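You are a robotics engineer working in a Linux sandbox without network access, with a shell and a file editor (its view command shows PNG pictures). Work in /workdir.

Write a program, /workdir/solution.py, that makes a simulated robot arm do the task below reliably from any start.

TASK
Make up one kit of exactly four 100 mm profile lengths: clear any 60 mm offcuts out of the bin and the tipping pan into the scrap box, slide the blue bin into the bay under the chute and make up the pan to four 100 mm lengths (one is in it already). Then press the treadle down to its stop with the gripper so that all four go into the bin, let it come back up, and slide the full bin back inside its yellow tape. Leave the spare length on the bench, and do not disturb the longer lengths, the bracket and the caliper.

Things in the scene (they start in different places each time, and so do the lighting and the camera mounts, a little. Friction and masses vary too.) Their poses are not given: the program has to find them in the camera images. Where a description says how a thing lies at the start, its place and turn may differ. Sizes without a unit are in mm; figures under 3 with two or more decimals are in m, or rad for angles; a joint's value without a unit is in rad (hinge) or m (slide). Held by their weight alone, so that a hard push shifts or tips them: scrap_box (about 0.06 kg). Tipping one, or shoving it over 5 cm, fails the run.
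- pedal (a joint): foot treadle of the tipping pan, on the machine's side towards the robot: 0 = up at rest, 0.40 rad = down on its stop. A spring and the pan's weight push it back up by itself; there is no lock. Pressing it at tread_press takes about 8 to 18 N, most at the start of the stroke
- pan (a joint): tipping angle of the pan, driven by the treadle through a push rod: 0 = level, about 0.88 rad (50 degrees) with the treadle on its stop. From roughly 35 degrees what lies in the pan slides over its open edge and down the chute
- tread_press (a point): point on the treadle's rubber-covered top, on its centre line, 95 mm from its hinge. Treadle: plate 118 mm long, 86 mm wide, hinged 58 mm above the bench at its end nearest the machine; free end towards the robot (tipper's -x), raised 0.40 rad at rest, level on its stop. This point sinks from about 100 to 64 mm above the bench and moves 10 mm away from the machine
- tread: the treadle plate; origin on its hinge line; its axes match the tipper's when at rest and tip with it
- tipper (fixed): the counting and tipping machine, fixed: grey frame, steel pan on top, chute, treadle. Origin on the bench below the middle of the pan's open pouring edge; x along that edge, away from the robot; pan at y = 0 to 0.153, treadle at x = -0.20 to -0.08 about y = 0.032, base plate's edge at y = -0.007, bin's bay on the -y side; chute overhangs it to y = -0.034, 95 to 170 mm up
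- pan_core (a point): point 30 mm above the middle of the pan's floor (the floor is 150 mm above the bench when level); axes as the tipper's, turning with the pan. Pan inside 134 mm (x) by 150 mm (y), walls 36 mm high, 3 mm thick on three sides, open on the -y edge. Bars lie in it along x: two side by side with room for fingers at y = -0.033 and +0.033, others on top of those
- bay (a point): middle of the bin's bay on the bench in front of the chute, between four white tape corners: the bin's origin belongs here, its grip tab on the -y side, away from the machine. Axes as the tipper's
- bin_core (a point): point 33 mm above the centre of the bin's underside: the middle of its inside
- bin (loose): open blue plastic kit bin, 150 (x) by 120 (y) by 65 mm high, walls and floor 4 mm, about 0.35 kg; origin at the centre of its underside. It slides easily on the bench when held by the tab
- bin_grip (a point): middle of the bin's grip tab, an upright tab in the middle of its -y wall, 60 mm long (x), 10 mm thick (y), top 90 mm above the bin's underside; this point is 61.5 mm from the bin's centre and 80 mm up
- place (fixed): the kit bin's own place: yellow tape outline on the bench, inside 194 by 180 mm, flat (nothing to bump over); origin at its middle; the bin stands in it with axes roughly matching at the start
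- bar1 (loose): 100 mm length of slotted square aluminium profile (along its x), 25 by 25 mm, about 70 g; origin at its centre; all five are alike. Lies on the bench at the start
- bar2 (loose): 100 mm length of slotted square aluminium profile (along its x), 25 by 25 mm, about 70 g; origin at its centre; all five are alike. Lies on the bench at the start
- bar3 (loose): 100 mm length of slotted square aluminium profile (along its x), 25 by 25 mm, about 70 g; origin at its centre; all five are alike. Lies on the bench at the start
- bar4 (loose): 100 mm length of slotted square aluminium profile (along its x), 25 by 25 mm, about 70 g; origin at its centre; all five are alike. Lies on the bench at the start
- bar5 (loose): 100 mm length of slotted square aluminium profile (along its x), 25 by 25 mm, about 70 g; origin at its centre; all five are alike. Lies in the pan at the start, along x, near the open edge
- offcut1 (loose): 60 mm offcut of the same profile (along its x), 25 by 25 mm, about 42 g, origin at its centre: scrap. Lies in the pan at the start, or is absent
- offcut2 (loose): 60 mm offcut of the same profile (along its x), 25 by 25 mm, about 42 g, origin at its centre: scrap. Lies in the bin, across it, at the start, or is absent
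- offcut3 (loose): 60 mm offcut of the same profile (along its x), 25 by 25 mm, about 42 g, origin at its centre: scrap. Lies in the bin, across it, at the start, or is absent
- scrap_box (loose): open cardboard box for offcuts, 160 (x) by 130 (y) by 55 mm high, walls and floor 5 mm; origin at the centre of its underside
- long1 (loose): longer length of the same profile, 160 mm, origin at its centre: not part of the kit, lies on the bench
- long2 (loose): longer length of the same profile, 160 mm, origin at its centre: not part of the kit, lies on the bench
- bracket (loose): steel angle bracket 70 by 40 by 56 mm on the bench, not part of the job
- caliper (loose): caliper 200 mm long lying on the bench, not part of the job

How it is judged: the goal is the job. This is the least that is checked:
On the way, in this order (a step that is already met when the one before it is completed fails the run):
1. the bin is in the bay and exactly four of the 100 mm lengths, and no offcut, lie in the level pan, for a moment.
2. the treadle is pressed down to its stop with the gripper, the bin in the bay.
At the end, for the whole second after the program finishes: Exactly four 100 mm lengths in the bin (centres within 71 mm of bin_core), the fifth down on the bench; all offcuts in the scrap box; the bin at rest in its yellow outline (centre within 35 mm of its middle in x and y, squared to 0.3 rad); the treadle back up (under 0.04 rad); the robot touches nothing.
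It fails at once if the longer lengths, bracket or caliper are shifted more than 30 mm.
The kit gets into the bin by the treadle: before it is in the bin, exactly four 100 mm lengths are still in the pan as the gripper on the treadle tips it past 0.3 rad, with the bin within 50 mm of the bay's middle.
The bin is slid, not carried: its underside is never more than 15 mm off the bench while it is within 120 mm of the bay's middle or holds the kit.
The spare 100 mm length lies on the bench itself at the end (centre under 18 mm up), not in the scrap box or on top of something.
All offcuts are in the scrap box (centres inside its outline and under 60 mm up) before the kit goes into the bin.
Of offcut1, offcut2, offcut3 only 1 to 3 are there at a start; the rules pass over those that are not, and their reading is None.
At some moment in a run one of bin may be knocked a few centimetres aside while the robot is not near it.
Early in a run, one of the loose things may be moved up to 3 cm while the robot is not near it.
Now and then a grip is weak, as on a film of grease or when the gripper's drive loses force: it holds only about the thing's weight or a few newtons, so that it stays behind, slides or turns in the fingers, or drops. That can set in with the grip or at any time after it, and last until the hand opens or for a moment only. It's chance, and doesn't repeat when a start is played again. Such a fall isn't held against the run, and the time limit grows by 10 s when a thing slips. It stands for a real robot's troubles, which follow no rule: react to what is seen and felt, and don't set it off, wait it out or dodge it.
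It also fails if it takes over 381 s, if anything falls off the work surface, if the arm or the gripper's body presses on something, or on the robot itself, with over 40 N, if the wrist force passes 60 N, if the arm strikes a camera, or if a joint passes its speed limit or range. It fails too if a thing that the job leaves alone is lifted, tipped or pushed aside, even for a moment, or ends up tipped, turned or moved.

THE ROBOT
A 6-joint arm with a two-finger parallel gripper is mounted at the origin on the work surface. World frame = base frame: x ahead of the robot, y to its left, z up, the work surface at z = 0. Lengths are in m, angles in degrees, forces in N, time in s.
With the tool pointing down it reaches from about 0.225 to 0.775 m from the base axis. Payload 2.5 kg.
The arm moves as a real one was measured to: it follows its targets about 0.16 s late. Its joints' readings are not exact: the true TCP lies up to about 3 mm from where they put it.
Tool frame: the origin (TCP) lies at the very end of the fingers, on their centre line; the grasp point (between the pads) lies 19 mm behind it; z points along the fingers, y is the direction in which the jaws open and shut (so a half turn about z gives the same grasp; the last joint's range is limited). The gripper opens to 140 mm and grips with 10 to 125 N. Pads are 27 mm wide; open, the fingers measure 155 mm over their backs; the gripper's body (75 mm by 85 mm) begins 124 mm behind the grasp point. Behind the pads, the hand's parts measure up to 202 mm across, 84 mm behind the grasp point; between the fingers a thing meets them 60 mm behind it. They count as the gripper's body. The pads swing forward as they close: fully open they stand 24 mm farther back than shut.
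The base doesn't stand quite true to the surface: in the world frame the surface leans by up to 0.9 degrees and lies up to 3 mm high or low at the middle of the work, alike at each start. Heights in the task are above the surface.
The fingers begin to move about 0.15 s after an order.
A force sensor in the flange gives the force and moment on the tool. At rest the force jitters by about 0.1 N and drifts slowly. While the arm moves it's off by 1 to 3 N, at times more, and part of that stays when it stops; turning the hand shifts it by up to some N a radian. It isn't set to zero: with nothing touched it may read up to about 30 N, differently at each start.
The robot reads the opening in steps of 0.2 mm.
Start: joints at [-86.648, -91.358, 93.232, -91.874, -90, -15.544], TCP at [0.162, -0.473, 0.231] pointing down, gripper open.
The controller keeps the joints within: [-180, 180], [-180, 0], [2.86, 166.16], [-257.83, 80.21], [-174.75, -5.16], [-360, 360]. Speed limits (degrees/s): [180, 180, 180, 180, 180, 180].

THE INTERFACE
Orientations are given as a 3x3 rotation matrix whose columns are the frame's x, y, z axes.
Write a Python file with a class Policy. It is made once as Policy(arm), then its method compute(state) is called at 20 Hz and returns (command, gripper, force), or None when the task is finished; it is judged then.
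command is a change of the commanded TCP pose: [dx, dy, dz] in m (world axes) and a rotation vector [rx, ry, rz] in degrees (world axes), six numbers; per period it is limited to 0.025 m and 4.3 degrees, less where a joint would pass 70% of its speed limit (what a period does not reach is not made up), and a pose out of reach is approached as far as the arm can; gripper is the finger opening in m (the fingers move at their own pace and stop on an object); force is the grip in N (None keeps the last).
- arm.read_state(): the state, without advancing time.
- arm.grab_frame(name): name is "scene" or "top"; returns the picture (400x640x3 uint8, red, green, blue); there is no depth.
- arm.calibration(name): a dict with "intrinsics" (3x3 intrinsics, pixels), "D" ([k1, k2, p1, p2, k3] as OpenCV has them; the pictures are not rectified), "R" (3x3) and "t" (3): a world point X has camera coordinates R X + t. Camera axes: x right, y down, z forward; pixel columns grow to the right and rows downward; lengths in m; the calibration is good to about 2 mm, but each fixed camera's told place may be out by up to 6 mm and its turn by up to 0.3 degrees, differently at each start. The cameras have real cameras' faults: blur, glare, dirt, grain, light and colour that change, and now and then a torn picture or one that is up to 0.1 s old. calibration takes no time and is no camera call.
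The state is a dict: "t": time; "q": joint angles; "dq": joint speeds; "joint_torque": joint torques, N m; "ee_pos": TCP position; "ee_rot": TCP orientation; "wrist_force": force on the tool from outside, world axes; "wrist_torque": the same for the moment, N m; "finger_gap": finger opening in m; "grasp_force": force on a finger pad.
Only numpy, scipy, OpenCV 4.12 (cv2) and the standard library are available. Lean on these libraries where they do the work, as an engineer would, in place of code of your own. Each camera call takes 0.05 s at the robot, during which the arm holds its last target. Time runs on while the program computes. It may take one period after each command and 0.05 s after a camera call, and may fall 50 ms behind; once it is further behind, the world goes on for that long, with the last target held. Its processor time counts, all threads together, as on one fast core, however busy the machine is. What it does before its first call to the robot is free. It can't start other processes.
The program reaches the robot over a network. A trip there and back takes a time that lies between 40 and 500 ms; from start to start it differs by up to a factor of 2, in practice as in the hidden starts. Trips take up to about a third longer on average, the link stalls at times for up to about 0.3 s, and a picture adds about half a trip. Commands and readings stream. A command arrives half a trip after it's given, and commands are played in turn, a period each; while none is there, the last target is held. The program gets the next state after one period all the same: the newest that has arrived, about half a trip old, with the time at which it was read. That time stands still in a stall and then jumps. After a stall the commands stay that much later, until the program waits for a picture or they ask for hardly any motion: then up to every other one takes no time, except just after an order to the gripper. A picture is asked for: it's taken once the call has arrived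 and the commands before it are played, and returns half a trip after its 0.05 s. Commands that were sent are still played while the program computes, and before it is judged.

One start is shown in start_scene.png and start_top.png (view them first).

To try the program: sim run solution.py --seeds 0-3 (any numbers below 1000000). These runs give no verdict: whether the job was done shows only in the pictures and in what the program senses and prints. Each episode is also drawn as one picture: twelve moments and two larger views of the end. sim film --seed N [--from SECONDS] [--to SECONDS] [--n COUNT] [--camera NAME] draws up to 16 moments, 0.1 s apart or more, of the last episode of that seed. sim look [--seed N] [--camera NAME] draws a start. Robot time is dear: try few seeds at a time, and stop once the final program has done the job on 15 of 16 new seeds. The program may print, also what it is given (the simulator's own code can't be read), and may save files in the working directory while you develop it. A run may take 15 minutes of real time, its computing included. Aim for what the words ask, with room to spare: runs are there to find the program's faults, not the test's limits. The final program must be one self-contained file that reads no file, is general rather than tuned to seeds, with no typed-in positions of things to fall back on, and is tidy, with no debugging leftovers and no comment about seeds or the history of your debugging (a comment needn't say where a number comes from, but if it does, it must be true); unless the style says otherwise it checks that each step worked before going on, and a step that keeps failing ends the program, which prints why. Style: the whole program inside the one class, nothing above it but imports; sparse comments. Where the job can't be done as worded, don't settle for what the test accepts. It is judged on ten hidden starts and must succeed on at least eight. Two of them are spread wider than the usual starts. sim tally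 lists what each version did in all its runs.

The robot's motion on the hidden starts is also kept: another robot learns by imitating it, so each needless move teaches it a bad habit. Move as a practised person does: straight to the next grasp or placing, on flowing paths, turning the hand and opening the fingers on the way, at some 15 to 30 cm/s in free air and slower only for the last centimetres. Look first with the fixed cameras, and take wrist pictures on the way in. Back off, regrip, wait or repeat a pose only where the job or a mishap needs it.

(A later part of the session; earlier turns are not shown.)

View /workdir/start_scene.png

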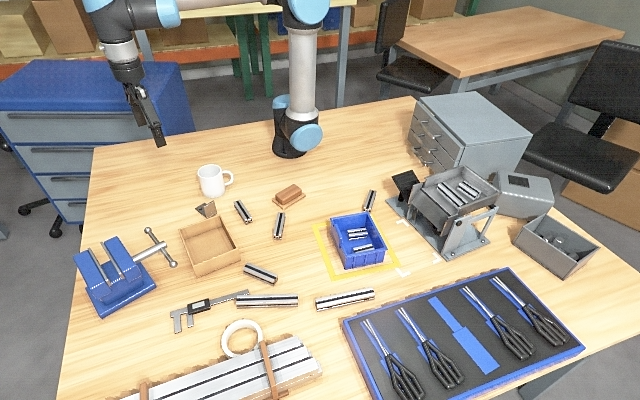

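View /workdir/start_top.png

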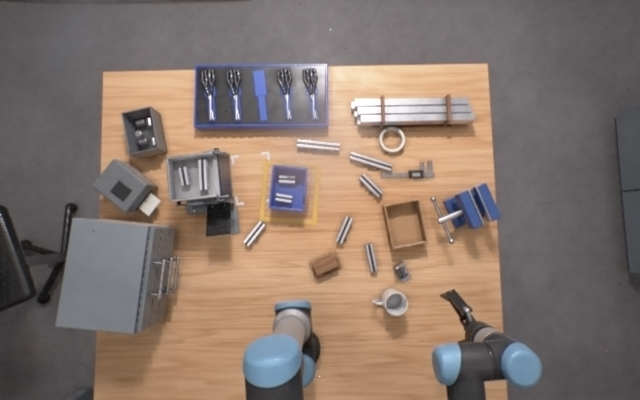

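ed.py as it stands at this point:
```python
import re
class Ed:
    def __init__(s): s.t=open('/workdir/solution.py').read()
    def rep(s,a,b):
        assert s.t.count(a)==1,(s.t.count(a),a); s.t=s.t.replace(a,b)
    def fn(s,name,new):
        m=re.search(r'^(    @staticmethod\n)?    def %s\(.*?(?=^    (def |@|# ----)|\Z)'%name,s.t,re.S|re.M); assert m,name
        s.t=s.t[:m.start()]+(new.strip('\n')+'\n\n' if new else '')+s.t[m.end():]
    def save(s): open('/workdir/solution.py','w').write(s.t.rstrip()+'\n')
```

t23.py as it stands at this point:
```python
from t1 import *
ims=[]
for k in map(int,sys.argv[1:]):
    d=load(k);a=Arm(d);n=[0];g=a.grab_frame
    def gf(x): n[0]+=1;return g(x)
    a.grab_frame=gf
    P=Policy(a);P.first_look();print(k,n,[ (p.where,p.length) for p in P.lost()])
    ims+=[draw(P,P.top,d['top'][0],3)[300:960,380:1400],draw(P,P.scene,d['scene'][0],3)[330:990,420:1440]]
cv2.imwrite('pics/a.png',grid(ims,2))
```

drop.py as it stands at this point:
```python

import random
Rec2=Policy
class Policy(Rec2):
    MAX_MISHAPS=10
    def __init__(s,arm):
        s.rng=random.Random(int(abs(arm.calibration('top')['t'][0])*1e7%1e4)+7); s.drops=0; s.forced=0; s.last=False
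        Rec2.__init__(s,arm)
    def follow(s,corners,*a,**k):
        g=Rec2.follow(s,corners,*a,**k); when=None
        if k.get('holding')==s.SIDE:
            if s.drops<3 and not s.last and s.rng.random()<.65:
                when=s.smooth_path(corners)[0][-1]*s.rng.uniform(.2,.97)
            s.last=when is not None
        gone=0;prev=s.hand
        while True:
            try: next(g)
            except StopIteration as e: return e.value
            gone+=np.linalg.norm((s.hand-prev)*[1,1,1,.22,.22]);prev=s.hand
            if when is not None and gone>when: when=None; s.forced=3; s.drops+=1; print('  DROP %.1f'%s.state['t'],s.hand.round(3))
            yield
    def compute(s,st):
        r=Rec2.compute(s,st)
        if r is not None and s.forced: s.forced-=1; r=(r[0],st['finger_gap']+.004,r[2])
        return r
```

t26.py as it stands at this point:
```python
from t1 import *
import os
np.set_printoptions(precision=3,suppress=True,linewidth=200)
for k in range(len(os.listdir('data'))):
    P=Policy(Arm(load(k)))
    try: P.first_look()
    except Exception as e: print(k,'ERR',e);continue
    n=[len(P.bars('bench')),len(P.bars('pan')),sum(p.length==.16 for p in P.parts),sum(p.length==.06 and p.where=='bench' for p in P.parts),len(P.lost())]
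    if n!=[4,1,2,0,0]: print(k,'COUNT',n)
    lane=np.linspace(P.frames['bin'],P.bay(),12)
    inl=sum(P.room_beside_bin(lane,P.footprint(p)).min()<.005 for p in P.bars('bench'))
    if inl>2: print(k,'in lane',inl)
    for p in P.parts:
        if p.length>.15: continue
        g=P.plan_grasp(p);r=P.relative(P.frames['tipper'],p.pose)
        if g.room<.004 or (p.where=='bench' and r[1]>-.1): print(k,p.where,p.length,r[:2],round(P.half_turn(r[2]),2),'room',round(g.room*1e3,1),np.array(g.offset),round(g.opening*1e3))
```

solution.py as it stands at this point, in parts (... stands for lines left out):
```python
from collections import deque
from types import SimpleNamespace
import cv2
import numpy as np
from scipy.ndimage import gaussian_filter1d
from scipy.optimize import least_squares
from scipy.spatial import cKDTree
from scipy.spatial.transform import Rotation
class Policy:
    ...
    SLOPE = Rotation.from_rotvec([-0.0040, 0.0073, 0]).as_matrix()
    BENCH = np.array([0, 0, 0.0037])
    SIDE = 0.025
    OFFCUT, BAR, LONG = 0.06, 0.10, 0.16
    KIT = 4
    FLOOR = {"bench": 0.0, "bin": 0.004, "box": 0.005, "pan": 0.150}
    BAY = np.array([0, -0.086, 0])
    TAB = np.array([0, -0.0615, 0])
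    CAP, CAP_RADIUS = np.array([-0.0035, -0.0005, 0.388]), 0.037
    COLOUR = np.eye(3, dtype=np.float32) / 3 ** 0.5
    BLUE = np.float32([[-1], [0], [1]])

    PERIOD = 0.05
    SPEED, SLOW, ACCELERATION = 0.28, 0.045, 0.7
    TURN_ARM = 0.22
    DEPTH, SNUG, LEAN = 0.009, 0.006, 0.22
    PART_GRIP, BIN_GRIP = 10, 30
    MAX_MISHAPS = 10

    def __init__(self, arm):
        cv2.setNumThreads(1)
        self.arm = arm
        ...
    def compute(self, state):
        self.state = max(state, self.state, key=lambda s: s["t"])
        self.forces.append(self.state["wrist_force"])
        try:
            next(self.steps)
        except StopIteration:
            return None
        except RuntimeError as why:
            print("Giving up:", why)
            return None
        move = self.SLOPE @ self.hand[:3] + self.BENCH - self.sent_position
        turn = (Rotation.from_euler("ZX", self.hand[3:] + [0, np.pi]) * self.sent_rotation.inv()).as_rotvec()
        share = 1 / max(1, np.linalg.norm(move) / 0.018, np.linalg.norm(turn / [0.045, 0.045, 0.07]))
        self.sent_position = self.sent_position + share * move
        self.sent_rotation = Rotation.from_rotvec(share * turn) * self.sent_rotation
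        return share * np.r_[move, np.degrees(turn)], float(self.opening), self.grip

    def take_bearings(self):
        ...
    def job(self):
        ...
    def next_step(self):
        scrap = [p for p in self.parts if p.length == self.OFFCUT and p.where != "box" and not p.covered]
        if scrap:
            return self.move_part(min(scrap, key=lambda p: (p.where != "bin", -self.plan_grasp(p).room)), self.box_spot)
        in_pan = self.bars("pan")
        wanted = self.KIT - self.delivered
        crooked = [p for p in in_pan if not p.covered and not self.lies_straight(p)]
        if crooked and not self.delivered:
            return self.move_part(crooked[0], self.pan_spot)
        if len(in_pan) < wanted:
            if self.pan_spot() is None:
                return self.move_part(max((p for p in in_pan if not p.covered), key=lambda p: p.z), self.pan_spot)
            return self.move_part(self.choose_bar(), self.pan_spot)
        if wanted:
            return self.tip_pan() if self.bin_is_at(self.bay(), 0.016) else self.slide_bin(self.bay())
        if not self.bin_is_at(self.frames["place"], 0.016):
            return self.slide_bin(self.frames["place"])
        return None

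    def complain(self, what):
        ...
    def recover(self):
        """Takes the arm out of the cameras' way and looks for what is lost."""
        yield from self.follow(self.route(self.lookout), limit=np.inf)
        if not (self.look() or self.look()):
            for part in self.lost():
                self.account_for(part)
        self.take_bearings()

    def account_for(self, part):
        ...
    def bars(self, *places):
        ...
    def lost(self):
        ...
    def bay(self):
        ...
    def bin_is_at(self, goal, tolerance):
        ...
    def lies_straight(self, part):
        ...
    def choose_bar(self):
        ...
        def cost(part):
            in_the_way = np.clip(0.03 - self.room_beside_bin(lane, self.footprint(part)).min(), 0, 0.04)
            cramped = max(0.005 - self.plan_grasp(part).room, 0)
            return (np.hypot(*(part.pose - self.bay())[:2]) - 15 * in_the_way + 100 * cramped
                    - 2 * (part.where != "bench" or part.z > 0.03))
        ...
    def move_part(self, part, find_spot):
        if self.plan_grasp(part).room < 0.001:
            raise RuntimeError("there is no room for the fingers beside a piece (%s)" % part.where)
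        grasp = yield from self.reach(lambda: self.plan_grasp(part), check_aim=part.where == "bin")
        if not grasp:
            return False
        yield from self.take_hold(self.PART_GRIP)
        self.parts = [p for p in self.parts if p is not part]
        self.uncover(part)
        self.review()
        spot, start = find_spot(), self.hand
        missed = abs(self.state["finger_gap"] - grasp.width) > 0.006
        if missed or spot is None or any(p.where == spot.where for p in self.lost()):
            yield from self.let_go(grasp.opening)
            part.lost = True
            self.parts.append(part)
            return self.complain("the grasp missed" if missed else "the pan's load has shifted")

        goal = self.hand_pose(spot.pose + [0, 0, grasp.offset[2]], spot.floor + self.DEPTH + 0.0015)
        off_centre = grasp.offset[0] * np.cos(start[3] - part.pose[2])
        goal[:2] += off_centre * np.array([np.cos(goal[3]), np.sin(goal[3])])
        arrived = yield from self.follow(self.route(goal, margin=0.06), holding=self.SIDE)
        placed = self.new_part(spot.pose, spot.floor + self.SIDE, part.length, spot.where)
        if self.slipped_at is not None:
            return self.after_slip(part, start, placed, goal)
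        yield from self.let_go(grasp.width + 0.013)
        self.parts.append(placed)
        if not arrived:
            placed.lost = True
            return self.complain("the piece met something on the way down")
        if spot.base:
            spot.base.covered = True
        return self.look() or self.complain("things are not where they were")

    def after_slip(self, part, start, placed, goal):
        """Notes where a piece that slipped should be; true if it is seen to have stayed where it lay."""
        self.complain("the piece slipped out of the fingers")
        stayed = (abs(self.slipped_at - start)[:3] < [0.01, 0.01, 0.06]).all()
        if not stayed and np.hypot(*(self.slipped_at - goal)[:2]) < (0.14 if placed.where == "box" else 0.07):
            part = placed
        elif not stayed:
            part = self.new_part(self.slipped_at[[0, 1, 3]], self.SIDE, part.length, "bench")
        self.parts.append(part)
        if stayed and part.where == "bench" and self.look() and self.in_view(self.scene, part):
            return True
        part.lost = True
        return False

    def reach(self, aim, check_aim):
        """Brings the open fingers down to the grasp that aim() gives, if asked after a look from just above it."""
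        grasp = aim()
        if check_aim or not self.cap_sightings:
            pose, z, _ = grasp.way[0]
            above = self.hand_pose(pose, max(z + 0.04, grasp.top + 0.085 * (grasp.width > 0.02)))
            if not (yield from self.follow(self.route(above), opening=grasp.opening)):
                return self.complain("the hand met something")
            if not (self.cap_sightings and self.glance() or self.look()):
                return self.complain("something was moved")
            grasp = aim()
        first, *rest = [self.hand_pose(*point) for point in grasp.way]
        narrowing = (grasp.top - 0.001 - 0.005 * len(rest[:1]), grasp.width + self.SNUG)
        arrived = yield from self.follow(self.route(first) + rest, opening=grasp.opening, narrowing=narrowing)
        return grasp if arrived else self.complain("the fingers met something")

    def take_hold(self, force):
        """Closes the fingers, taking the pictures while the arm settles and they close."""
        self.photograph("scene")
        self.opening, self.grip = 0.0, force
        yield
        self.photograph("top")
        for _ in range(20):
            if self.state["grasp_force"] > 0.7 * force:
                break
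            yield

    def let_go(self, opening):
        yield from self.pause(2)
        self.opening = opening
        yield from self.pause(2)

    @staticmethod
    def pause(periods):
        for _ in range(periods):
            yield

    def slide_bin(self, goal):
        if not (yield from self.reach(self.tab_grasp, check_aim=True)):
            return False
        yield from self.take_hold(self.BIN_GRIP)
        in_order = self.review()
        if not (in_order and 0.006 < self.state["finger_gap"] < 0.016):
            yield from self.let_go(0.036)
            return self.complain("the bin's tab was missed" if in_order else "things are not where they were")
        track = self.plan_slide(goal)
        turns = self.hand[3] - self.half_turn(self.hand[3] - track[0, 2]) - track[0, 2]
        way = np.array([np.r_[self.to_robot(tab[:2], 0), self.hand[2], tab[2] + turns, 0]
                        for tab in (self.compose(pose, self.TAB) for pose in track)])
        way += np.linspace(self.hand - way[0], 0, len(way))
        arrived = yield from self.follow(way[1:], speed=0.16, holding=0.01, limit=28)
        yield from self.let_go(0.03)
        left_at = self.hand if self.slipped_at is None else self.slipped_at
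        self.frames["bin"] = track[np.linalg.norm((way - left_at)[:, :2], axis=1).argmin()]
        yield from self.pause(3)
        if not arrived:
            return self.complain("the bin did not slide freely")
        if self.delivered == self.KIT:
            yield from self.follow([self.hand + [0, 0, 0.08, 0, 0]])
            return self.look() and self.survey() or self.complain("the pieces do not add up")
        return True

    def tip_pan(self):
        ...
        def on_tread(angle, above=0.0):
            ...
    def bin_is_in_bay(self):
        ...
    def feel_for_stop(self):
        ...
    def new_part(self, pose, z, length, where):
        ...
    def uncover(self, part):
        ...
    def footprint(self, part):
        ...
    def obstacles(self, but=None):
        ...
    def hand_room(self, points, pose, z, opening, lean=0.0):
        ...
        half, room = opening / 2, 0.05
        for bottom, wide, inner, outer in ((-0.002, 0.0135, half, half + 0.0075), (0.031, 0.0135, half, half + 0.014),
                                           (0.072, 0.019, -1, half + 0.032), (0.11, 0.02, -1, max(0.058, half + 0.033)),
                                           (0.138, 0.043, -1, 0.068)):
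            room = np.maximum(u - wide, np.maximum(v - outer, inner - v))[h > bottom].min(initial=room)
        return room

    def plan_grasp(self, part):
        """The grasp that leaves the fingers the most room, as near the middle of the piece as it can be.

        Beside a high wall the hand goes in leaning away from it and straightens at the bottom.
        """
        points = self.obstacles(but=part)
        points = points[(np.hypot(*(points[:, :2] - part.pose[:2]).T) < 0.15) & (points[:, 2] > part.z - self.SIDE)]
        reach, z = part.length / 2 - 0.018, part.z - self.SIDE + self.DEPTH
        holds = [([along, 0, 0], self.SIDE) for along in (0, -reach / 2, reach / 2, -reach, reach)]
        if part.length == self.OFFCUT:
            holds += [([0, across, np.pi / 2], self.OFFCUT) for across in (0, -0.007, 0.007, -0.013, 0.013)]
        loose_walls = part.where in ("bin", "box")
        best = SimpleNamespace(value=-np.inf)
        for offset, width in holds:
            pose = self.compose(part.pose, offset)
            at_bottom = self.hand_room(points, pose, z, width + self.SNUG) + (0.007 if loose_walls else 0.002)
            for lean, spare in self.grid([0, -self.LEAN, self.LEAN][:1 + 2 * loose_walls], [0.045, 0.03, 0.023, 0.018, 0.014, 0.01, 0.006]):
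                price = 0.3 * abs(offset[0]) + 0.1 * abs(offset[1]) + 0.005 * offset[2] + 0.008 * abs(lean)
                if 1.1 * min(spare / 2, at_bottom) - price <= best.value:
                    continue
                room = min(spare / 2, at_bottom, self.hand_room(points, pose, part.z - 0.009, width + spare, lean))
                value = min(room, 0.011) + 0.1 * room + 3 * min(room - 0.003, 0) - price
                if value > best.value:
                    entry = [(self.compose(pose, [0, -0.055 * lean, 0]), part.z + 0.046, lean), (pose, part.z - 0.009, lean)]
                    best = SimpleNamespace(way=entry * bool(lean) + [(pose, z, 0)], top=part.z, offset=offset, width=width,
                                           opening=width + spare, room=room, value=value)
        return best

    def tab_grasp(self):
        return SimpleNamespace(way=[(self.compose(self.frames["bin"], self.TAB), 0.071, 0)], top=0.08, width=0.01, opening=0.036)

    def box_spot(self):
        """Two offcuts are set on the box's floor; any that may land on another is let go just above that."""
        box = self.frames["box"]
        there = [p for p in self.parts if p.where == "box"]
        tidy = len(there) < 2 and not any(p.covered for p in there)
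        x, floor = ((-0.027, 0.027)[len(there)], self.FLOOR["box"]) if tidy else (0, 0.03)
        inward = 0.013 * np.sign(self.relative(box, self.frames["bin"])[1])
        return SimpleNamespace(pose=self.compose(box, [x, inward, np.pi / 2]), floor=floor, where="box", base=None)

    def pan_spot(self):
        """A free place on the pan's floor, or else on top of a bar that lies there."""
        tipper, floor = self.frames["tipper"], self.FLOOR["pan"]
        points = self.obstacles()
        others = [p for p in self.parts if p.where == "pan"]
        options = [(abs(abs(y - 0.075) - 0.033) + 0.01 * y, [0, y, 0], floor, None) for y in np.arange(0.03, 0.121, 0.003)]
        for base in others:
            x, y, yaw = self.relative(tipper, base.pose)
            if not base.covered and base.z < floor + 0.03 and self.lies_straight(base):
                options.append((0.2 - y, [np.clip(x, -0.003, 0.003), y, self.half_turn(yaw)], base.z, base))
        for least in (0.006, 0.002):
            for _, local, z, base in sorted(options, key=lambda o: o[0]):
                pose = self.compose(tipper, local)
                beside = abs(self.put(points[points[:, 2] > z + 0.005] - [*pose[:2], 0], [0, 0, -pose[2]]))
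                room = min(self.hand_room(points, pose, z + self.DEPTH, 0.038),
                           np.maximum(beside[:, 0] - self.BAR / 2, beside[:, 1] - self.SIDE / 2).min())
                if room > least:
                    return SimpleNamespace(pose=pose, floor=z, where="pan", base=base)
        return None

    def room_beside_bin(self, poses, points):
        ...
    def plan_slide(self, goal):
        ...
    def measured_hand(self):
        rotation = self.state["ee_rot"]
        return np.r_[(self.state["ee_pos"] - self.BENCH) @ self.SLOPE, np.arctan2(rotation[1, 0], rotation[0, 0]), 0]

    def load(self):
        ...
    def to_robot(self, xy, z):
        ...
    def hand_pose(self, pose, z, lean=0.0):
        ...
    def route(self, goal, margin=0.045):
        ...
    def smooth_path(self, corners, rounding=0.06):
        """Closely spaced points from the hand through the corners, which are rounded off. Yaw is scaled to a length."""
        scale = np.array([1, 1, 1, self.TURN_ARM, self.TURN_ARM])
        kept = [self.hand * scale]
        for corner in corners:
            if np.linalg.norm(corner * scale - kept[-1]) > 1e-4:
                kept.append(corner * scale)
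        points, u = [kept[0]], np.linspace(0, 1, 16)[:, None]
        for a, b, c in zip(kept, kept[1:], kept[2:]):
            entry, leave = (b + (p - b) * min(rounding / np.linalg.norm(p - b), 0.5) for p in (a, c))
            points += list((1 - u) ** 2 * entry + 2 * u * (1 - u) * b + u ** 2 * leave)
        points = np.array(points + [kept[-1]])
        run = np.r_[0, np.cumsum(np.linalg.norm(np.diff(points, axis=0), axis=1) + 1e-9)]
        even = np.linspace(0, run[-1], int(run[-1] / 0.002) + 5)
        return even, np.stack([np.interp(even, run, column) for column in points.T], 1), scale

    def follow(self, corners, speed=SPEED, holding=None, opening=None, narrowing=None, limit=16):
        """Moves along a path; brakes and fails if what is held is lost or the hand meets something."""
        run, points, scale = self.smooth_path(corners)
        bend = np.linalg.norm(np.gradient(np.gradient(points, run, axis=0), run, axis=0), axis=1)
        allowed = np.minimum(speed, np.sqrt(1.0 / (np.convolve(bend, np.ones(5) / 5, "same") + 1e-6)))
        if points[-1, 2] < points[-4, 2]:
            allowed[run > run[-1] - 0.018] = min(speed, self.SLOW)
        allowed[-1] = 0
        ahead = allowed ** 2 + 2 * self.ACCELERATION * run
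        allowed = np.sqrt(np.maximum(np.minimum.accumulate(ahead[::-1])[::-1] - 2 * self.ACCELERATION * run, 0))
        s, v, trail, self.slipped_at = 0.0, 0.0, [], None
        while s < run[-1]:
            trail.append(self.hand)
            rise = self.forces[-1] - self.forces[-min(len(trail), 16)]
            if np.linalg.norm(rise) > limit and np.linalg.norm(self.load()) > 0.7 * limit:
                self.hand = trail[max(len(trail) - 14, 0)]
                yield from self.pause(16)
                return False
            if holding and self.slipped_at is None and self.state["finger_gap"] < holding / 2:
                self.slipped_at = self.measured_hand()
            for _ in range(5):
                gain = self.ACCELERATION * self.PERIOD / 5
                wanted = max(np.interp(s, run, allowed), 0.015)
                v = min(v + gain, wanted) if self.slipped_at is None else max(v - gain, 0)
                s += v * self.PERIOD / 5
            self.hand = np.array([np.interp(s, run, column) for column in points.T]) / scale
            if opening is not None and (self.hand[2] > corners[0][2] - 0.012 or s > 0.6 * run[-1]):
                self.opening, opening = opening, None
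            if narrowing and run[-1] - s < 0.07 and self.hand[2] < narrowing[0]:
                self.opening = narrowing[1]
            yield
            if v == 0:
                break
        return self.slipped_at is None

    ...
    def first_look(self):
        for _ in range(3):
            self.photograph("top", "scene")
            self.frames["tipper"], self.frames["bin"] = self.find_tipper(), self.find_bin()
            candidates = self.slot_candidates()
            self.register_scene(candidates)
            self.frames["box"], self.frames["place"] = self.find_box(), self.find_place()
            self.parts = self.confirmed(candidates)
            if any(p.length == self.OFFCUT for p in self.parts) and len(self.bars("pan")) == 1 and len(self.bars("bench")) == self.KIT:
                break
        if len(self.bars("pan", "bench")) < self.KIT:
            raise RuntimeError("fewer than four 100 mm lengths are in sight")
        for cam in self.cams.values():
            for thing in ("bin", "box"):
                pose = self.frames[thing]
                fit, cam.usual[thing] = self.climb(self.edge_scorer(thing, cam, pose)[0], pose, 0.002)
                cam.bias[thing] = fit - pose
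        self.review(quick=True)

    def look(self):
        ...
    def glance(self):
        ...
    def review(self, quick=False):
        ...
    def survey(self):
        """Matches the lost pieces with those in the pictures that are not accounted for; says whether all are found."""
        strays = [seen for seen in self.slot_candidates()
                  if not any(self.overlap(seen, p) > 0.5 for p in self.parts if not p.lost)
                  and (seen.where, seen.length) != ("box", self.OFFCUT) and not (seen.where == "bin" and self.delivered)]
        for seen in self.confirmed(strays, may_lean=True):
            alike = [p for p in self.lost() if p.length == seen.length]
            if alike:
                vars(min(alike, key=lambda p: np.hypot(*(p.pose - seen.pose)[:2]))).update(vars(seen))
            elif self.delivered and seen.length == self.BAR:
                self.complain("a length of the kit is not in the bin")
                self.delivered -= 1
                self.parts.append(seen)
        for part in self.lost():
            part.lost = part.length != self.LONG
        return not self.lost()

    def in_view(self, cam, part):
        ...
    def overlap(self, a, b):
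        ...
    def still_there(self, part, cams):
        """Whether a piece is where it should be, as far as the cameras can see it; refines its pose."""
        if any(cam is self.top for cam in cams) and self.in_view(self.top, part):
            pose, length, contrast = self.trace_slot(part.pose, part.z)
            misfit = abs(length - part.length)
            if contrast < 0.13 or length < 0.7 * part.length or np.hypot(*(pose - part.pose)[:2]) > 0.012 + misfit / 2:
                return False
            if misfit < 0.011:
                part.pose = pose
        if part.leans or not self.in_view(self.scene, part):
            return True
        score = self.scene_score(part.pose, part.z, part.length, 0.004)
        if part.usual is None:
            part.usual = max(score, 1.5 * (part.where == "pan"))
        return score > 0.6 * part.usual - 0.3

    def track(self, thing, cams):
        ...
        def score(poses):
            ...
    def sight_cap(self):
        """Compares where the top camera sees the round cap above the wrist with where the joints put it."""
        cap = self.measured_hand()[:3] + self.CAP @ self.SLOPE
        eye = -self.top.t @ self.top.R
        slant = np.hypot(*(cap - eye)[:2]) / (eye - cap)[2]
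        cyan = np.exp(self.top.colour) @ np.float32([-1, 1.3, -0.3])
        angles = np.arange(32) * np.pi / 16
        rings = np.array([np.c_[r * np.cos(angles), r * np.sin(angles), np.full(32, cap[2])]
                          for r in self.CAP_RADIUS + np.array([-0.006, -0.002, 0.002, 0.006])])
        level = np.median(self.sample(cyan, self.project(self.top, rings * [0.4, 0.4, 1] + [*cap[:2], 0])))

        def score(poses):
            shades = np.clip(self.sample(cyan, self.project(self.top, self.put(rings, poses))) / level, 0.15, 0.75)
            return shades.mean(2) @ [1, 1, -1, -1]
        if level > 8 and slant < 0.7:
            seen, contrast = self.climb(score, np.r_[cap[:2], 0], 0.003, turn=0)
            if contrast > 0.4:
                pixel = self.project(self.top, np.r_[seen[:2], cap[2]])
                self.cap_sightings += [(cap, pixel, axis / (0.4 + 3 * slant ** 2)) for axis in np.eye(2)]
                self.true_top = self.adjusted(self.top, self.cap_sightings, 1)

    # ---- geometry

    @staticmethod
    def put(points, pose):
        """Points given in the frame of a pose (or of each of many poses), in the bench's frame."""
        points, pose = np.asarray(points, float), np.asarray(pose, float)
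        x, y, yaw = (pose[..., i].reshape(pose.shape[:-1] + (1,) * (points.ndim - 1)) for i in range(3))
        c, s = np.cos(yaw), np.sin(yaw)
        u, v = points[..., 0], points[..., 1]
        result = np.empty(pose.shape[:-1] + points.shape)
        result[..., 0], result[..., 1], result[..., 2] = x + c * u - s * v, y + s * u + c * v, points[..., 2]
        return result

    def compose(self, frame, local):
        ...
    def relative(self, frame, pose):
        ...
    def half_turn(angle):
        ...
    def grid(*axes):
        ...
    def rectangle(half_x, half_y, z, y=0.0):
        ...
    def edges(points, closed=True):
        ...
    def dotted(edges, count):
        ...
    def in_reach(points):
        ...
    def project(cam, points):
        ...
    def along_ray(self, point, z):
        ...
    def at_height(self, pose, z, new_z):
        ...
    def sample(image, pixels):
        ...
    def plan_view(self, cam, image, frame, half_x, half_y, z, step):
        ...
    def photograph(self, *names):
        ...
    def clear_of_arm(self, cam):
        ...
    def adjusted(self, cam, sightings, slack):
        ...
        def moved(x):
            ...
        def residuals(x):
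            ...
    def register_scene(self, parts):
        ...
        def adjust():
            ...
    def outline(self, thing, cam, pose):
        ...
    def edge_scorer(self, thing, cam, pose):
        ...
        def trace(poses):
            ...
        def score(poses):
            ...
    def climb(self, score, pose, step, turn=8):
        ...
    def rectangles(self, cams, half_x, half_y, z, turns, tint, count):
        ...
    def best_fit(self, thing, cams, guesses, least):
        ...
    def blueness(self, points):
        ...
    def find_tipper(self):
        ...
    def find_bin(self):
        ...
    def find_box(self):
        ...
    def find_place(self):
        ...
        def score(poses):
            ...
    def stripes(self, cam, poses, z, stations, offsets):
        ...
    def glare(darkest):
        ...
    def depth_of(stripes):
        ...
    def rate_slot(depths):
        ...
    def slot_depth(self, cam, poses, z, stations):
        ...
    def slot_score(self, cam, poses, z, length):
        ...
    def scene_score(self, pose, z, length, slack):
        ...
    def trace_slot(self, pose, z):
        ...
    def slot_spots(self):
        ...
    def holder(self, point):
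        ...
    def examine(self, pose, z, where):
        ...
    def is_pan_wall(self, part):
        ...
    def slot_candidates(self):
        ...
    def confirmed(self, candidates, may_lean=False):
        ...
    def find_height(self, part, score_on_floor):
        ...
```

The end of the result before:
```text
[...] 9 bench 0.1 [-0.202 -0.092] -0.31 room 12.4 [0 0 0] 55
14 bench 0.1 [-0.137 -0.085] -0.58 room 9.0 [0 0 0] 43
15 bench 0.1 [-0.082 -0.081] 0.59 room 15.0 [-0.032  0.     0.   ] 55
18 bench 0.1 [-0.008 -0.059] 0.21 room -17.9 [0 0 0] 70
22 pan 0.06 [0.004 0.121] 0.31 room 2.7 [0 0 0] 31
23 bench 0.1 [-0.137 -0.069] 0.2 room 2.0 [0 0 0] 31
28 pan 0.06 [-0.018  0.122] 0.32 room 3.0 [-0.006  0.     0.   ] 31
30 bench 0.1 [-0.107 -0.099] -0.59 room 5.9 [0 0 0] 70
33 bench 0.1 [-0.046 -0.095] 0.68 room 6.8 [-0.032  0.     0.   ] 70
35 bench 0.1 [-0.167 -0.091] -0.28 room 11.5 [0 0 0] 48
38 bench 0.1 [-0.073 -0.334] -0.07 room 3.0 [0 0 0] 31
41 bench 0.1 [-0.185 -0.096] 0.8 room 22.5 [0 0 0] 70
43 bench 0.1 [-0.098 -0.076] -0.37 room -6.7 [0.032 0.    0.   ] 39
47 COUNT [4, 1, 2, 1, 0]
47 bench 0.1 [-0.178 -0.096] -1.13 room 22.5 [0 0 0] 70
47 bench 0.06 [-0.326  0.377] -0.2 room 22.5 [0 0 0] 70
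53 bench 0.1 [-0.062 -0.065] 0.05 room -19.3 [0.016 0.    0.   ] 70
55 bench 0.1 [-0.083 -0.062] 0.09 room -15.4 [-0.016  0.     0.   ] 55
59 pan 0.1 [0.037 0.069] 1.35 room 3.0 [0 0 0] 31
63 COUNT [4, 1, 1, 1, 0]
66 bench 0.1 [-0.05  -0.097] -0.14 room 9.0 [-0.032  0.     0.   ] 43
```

```bash
cd /workdir && cp solution.py keep_v13.py && cat > e27.py <<'EOF'
from ed import Ed
e=Ed()
e.rep('''DEPTH, SNUG, LEAN = 0.009, 0.006, 0.22''','''DEPTH, SNUG, LEAN, PITCH = 0.009, 0.006, 0.22, 0.25''')
e.rep('''Rotation.from_euler("ZX", self.hand[3:] + [0, np.pi])''','''Rotation.from_euler("ZXY", self.hand[3:] + [0, np.pi, 0])''')
e.rep('''np.arctan2(rotation[1, 0], rotation[0, 0]), 0]''','''np.arctan2(rotation[1, 0], rotation[0, 0]), 0, 0]''')
e.fn('hand_pose','''    def hand_pose(self, pose, z, lean=0.0, pitch=0.0):
        """The hand's (x, y, z, yaw, lean, pitch) at a pose, turned the shorter way. Pitch is about the jaws' axis."""
        yaw = self.hand[3] + self.half_turn(pose[2] - self.hand[3])
        if abs(yaw) > 4:
            yaw -= np.pi * np.sign(yaw)
        return np.r_[self.to_robot(pose[:2], z), z, yaw, np.cos(yaw - pose[2]) * np.array([lean, pitch])]
''')
e.rep('''np.array([1, 1, 1, self.TURN_ARM, self.TURN_ARM])''','''np.repeat([1, self.TURN_ARM], 3)''')
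e.rep('''tab[2] + turns, 0]''','''tab[2] + turns, 0, 0]''')
e.rep('''self.hand + [0, 0, 0.08, 0, 0]''','''self.hand + [0, 0, 0.08, 0, 0, 0]''')
e.fn('route','''    def route(self, goal, margin=0.045, start=None):
        """Corners of the lowest arch from the hand to the goal that clears everything on the way."""
        start = self.hand if start is None else start
        if np.hypot(*(goal - start)[:2]) < 0.018 and abs(goal[3] - start[3]) < 0.15:
            return [np.r_[goal[:2], max(start[2] - 0.015, goal[2]), goal[3:]], goal]
        line, points = np.linspace(start, goal, 30), self.obstacles()
        near = cKDTree(points[:, :2]).query_ball_point(line[:, :2], 0.08)
        line[:, 2] = [points[i, 2].max(initial=0.056) + margin for i in near]
        for end, z in ((0, start[2]), (-1, goal[2])):
            if z > line[end, 2] - margin + 0.015:
                line[end, 2] = z
        corners = [0]
        while corners[-1] < len(line) - 1:
            i = corners[-1]
            slopes = (line[i + 1:, 2] - line[i, 2]) / np.arange(1, len(line) - i)
            corners.append(len(line) - 1 - slopes[::-1].argmax())
        return [*line[corners], goal]
''')
e.fn('hand_room','''    def hand_room(self, points, pose, z, opening, lean=0.0, pitch=0.0):
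        """The least sideways distance from the hand, with its fingertips at height z, to the points."""
        u, v, h = self.put(points - [*pose[:2], z], [0, 0, -pose[2]]).T
        u, v, h = abs(u + pitch * h), abs(v + lean * h), h - lean * v - pitch * u
        half, room = opening / 2, 0.05
        for bottom, wide, inner, outer in ((-0.002, 0.0135, half, half + 0.0075), (0.031, 0.0135, half, half + 0.014),
                                           (0.072, 0.019, -1, half + 0.032), (0.11, 0.02, -1, max(0.058, half + 0.033)),
                                           (0.138, 0.043, -1, 0.068)):
            room = np.maximum(u - wide, np.maximum(v - outer, inner - v))[h > bottom].min(initial=room)
        return room

    @staticmethod
    def setback(opening):
        """How far the fingertips stand back from where they are when shut."""
        return 0.1 - np.sqrt(0.1 ** 2 - (opening / 2 - 0.005) ** 2)

    def holds(self, part):
        """Ways to hold a piece, across it or by its ends: the hand's offset, the width, the pitch and a price."""
        reach = part.length / 2 - 0.018
        for along in (0, -reach / 2, reach / 2, -reach, reach):
            yield [along, 0, 0], self.SIDE, 0, 0.3 * abs(along)
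        for across in (0, -0.007, 0.007, -0.013, 0.013):
            if part.length == self.OFFCUT:
                yield [0, across, np.pi / 2], part.length, 0, 0.008 + 0.1 * abs(across)
            elif part.where == "bench":
                for pitch in (0, -self.PITCH, self.PITCH):
                    yield [0, across, np.pi / 2], part.length, pitch, 0.006 + 0.3 * abs(across) + 0.004 * abs(pitch)
''')
e.fn('plan_grasp','''    def plan_grasp(self, part):
        """The grasp that leaves the fingers the most room, as near the middle of the piece as it can be.

        Beside a loose wall the hand goes in leaning away from it and straightens at the bottom.
        Beside the chute it takes a bar by its ends, pitched away from the machine.
        """
        points = self.obstacles(but=part)
        points = points[(np.hypot(*(points[:, :2] - part.pose[:2]).T) < 0.15) & (points[:, 2] > part.z - self.SIDE)]
        loose_walls = part.where in ("bin", "box")
        entries = self.grid([0, -self.LEAN, self.LEAN] if loose_walls else [0], [0.045, 0.03, 0.023, 0.018, 0.014, 0.01, 0.006])
        best = SimpleNamespace(value=-np.inf)
        for offset, width, pitch, price in self.holds(part):
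            pose, depth = self.compose(part.pose, offset), max(self.DEPTH - self.setback(width), 0.003)
            z, snug_z = part.z - self.SIDE + depth, part.z - 0.009 - self.setback(width)
            at_bottom = self.hand_room(points, pose, z, width + self.SNUG, 0, pitch) + (0.007 if loose_walls else 0.002)
            for lean, spare in entries[width + entries[:, 1] < 0.128]:
                room, cost = min(spare / 2, at_bottom), price + 0.008 * abs(lean)
                if min(room, 0.011) + 0.1 * room - cost <= best.value:
                    continue
                room = min(room, self.hand_room(points, pose, snug_z, width + spare, lean, pitch))
                value = min(room, 0.011) + 0.1 * room + 3 * min(room - 0.003, 0) - cost
                if value > best.value:
                    way = [(pose, z, 0, pitch)]
                    if lean:
                        way = [(self.compose(pose, [0, -0.055 * lean, 0]), snug_z + 0.055, lean), (pose, snug_z, lean)] + way
                    elif pitch:
                        way = [(self.compose(pose, [-0.17 * pitch, 0, 0]), z + 0.17, 0, pitch)] + way
                    best = SimpleNamespace(way=way, top=part.z, depth=depth, offset=offset, width=width,
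                                           opening=width + spare, room=room, value=value)
        return best

    def way_out(self, part):
        """Where to take a piece before lifting it, so that it clears the chute's overhang."""
        tipper = self.frames["tipper"]
        x, y, _ = self.put(self.footprint(part) - [*tipper[:2], 0], [0, 0, -tipper[2]]).T
        under = y[abs(x) < 0.085].max(initial=-1) + 0.048
        if part.where != "bench" or under < 0:
            return self.hand
        return self.hand + np.r_[self.put([0, -under, 0.035], [0, 0, tipper[2]]), 0, 0, 0]
''')
e.rep('''            pose, z, _ = grasp.way[0]
            above = self.hand_pose(pose, max(z + 0.04, grasp.top + 0.085 * (grasp.width > 0.02)))
''','''            pose, z = grasp.way[0][:2]
            above = self.hand_pose(pose, max(z + 0.04, grasp.top + 0.085 * (grasp.width > 0.02)))
''')
e.rep('''(grasp.top - 0.001 - 0.005 * len(rest[:1]), grasp.width + self.SNUG)''','''(grasp.top - (0.006 if rest else 0.001) - self.setback(grasp.width), grasp.width + self.SNUG)''')
e.rep('''        for _ in range(20):
            if self.state["grasp_force"]''','''        for _ in range(10):
            if self.state["grasp_force"]''')
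e.rep('''spot, start = find_spot(), self.hand''','''spot, start = find_spot(grasp), self.hand''')
e.rep('''        goal = self.hand_pose(spot.pose + [0, 0, grasp.offset[2]], spot.floor + self.DEPTH + 0.0015)
        off_centre = grasp.offset[0] * np.cos(start[3] - part.pose[2])
        goal[:2] += off_centre * np.array([np.cos(goal[3]), np.sin(goal[3])])
        arrived = yield from self.follow(self.route(goal, margin=0.06), holding=self.SIDE)
        placed = self.new_part(spot.pose, spot.floor + self.SIDE, part.length, spot.where)
''','''        goal = self.hand_pose(spot.pose + [0, 0, grasp.offset[2]], spot.floor + grasp.depth + 0.0015)
        goal[:2] += self.put(grasp.offset, [0, 0, part.pose[2] + goal[3] - start[3]])[:2]
        goal[4:], out = start[4:], self.way_out(part)
        arrived = yield from self.follow([out] + self.route(goal, 0.06, out), holding=self.SIDE)
        placed = self.new_part(spot.pose, spot.floor + self.SIDE, part.length, spot.where)
        if not arrived and self.slipped_at is None and np.hypot(*(self.hand - goal)[:2]) > 0.02:
            placed = part
            yield from self.follow(self.route(out + [0, 0, 0.002, 0, 0, 0], 0.06), speed=0.12, holding=self.SIDE)
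''')
e.rep('''"the piece met something on the way down"''','''"the piece met something on the way"''')
e.rep('''    def box_spot(self):''','''    def box_spot(self, _grasp):''')
e.rep('''    def pan_spot(self):
        """A free place on the pan's floor, or else on top of a bar that lies there."""
''','''    def pan_spot(self, grasp=None):
        """A free place on the pan's floor, or else on top of a bar: only there do fingers fit at a bar's ends."""
''')
e.rep('''        for base in others:
''','''        if grasp and grasp.width == self.BAR:
            options = []
        for base in others:
''')
e.rep('''            cramped = max(0.005 - self.plan_grasp(part).room, 0)
''','''            grasp = self.plan_grasp(part)
            cramped = max(0.005 - grasp.room, 0) + (self.pan_spot(grasp) is None)
''')
e.rep('''            if np.linalg.norm(rise) > limit and np.linalg.norm(self.load()) > 0.7 * limit:
                self.hand = trail[max(len(trail) - 14, 0)]
                yield from self.pause(16)
                return False
            if holding and self.slipped_at is None and self.state["finger_gap"] < holding / 2:
                self.slipped_at = self.measured_hand()
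''','''            bumped = np.linalg.norm(rise) > limit and np.linalg.norm(self.load()) > 0.7 * limit
            if holding and self.slipped_at is None and self.state["finger_gap"] < holding / 2:
                self.slipped_at = self.measured_hand()
            earlier = trail[max(len(trail) - 14, 0)]
            if bumped or self.slipped_at is not None and self.hand[2] < earlier[2] - 0.01:
                self.hand = earlier
                yield from self.pause(16)
                return False
''')
e.rep('''"""Moves along a path; brakes and fails if what is held is lost or the hand meets something."""''',
'''"""Moves along a path. Fails if what is held is lost, or backs off if the hand meets something or is about to."""''')
e.rep('''            alike = [p for p in self.lost() if p.length == seen.length]
            if alike:
                vars(min(alike, key=lambda p: np.hypot(*(p.pose - seen.pose)[:2]))).update(vars(seen))
            elif self.delivered and seen.length == self.BAR:
''','''            alike = [p for p in self.parts if p.length == seen.length and self.distance(p.pose, seen.pose) < 0.25
                     and (p.lost or p.covered and p.where == "bench")]
            if alike:
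                vars(min(alike, key=lambda p: self.distance(p.pose, seen.pose))).update(vars(seen))
            elif self.delivered and seen.length == self.BAR and self.distance(seen.pose, self.bay()) < 0.25:
''')
e.rep('''        for part in self.lost():
            part.lost = part.length != self.LONG
''','''        for part in self.lost():
            if part.length == self.LONG:
                part.lost, part.covered = False, self.in_view(self.top, part)
''')
e.rep('''    @staticmethod
    def half_turn(angle):''','''    @staticmethod
    def distance(a, b):
        return np.hypot(a[0] - b[0], a[1] - b[1])

    @staticmethod
    def half_turn(angle):''')
e.rep('''            self.parts = self.confirmed(candidates)
''','''            self.parts = [p for p in self.confirmed(candidates) if (p.where, p.length) != ("bench", self.OFFCUT)]
''')
for a,b in [('np.hypot(*(part.pose - self.bay())[:2])','self.distance(part.pose, self.bay())'),
 ('np.hypot(*(self.hand - goal)[:2])','self.distance(self.hand, goal)'),
 ('np.hypot(*(self.slipped_at - goal)[:2])','self.distance(self.slipped_at, goal)'),
 ('np.hypot(*(goal - start)[:2])','self.distance(start, goal)'),
 ('np.hypot(*(pose - part.pose)[:2])','self.distance(pose, part.pose)'),
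 ('np.hypot(*(cap - eye)[:2])','self.distance(cap, eye)')]: e.rep(a,b)
e.save()
s=open('drop.py').read().replace("[1,1,1,.22,.22]","[1,1,1,.22,.22,.22]");open('drop.py','w').write(s)
EOF
python3 e27.py; export OPENBLAS_NUM_THREADS=1; sed -i 's/round(g.opening\*1e3))$/round(g.opening*1e3),g.way[-1][3])/; s/if g.room<.004 or/if g.room<.004 or g.width>.09 or/' t26.py; python3 t26.py; python3 t23.py 63 59 22
```

View /workdir/pics/a.png

```text
8 bench 0.1 [-0.179 -0.095] 0.51 room 11.5 [0 0 0] 48 0
9 bench 0.1 [-0.202 -0.092] -0.31 room 12.4 [0 0 0] 55 0
14 bench 0.1 [-0.137 -0.085] -0.58 room 9.0 [0 0 0] 43 0
15 bench 0.1 [-0.082 -0.081] 0.59 room 15.0 [-0.032  0.     0.   ] 55 0
18 bench 0.1 [-0.008 -0.059] 0.21 room 11.5 [0.    0.    1.571] 123 0.25
22 pan 0.06 [0.004 0.121] 0.31 room 2.7 [0 0 0] 31 0
23 bench 0.1 [-0.137 -0.069] 0.2 room 11.5 [0.    0.    1.571] 123 0.25
25 bench 0.1 [ 0.062 -0.432] 0.66 room 11.5 [0.    0.    1.571] 123 0
28 pan 0.06 [-0.018  0.122] 0.32 room 3.0 [-0.006  0.     0.   ] 31 0
30 bench 0.1 [-0.107 -0.099] -0.59 room 5.9 [0 0 0] 70 0
33 bench 0.1 [-0.046 -0.095] 0.68 room 11.5 [ 0.    -0.013  1.571] 123 0.25
35 bench 0.1 [-0.167 -0.091] -0.28 room 11.5 [0 0 0] 48 0
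38 bench 0.1 [-0.107 -0.105] -0.04 room 11.5 [0.    0.    1.571] 123 0
38 bench 0.1 [-0.073 -0.334] -0.07 room 11.5 [0.    0.    1.571] 123 0
41 bench 0.1 [-0.185 -0.096] 0.8 room 22.5 [0 0 0] 70 0
43 bench 0.1 [-0.098 -0.076] -0.37 room 11.5 [0.    0.    1.571] 123 -0.25
47 bench 0.1 [-0.178 -0.096] -1.13 room 22.5 [0 0 0] 70 0
53 bench 0.1 [-0.062 -0.065] 0.05 room 11.5 [0.    0.    1.571] 123 0.25
55 bench 0.1 [-0.083 -0.062] 0.09 room 11.5 [0.    0.    1.571] 123 0.25
59 pan 0.1 [0.037 0.069] 1.35 room 3.0 [0 0 0] 31 0
63 COUNT [4, 1, 1, 0, 0]
64 bench 0.1 [ 0.037 -0.46 ] -0.17 room 11.5 [0.    0.    1.571] 123 0
66 bench 0.1 [-0.05  -0.097] -0.14 room 11.5 [0.    0.    1.571] 123 0
63 [2] []
59 [2] []
22 [2] []
```

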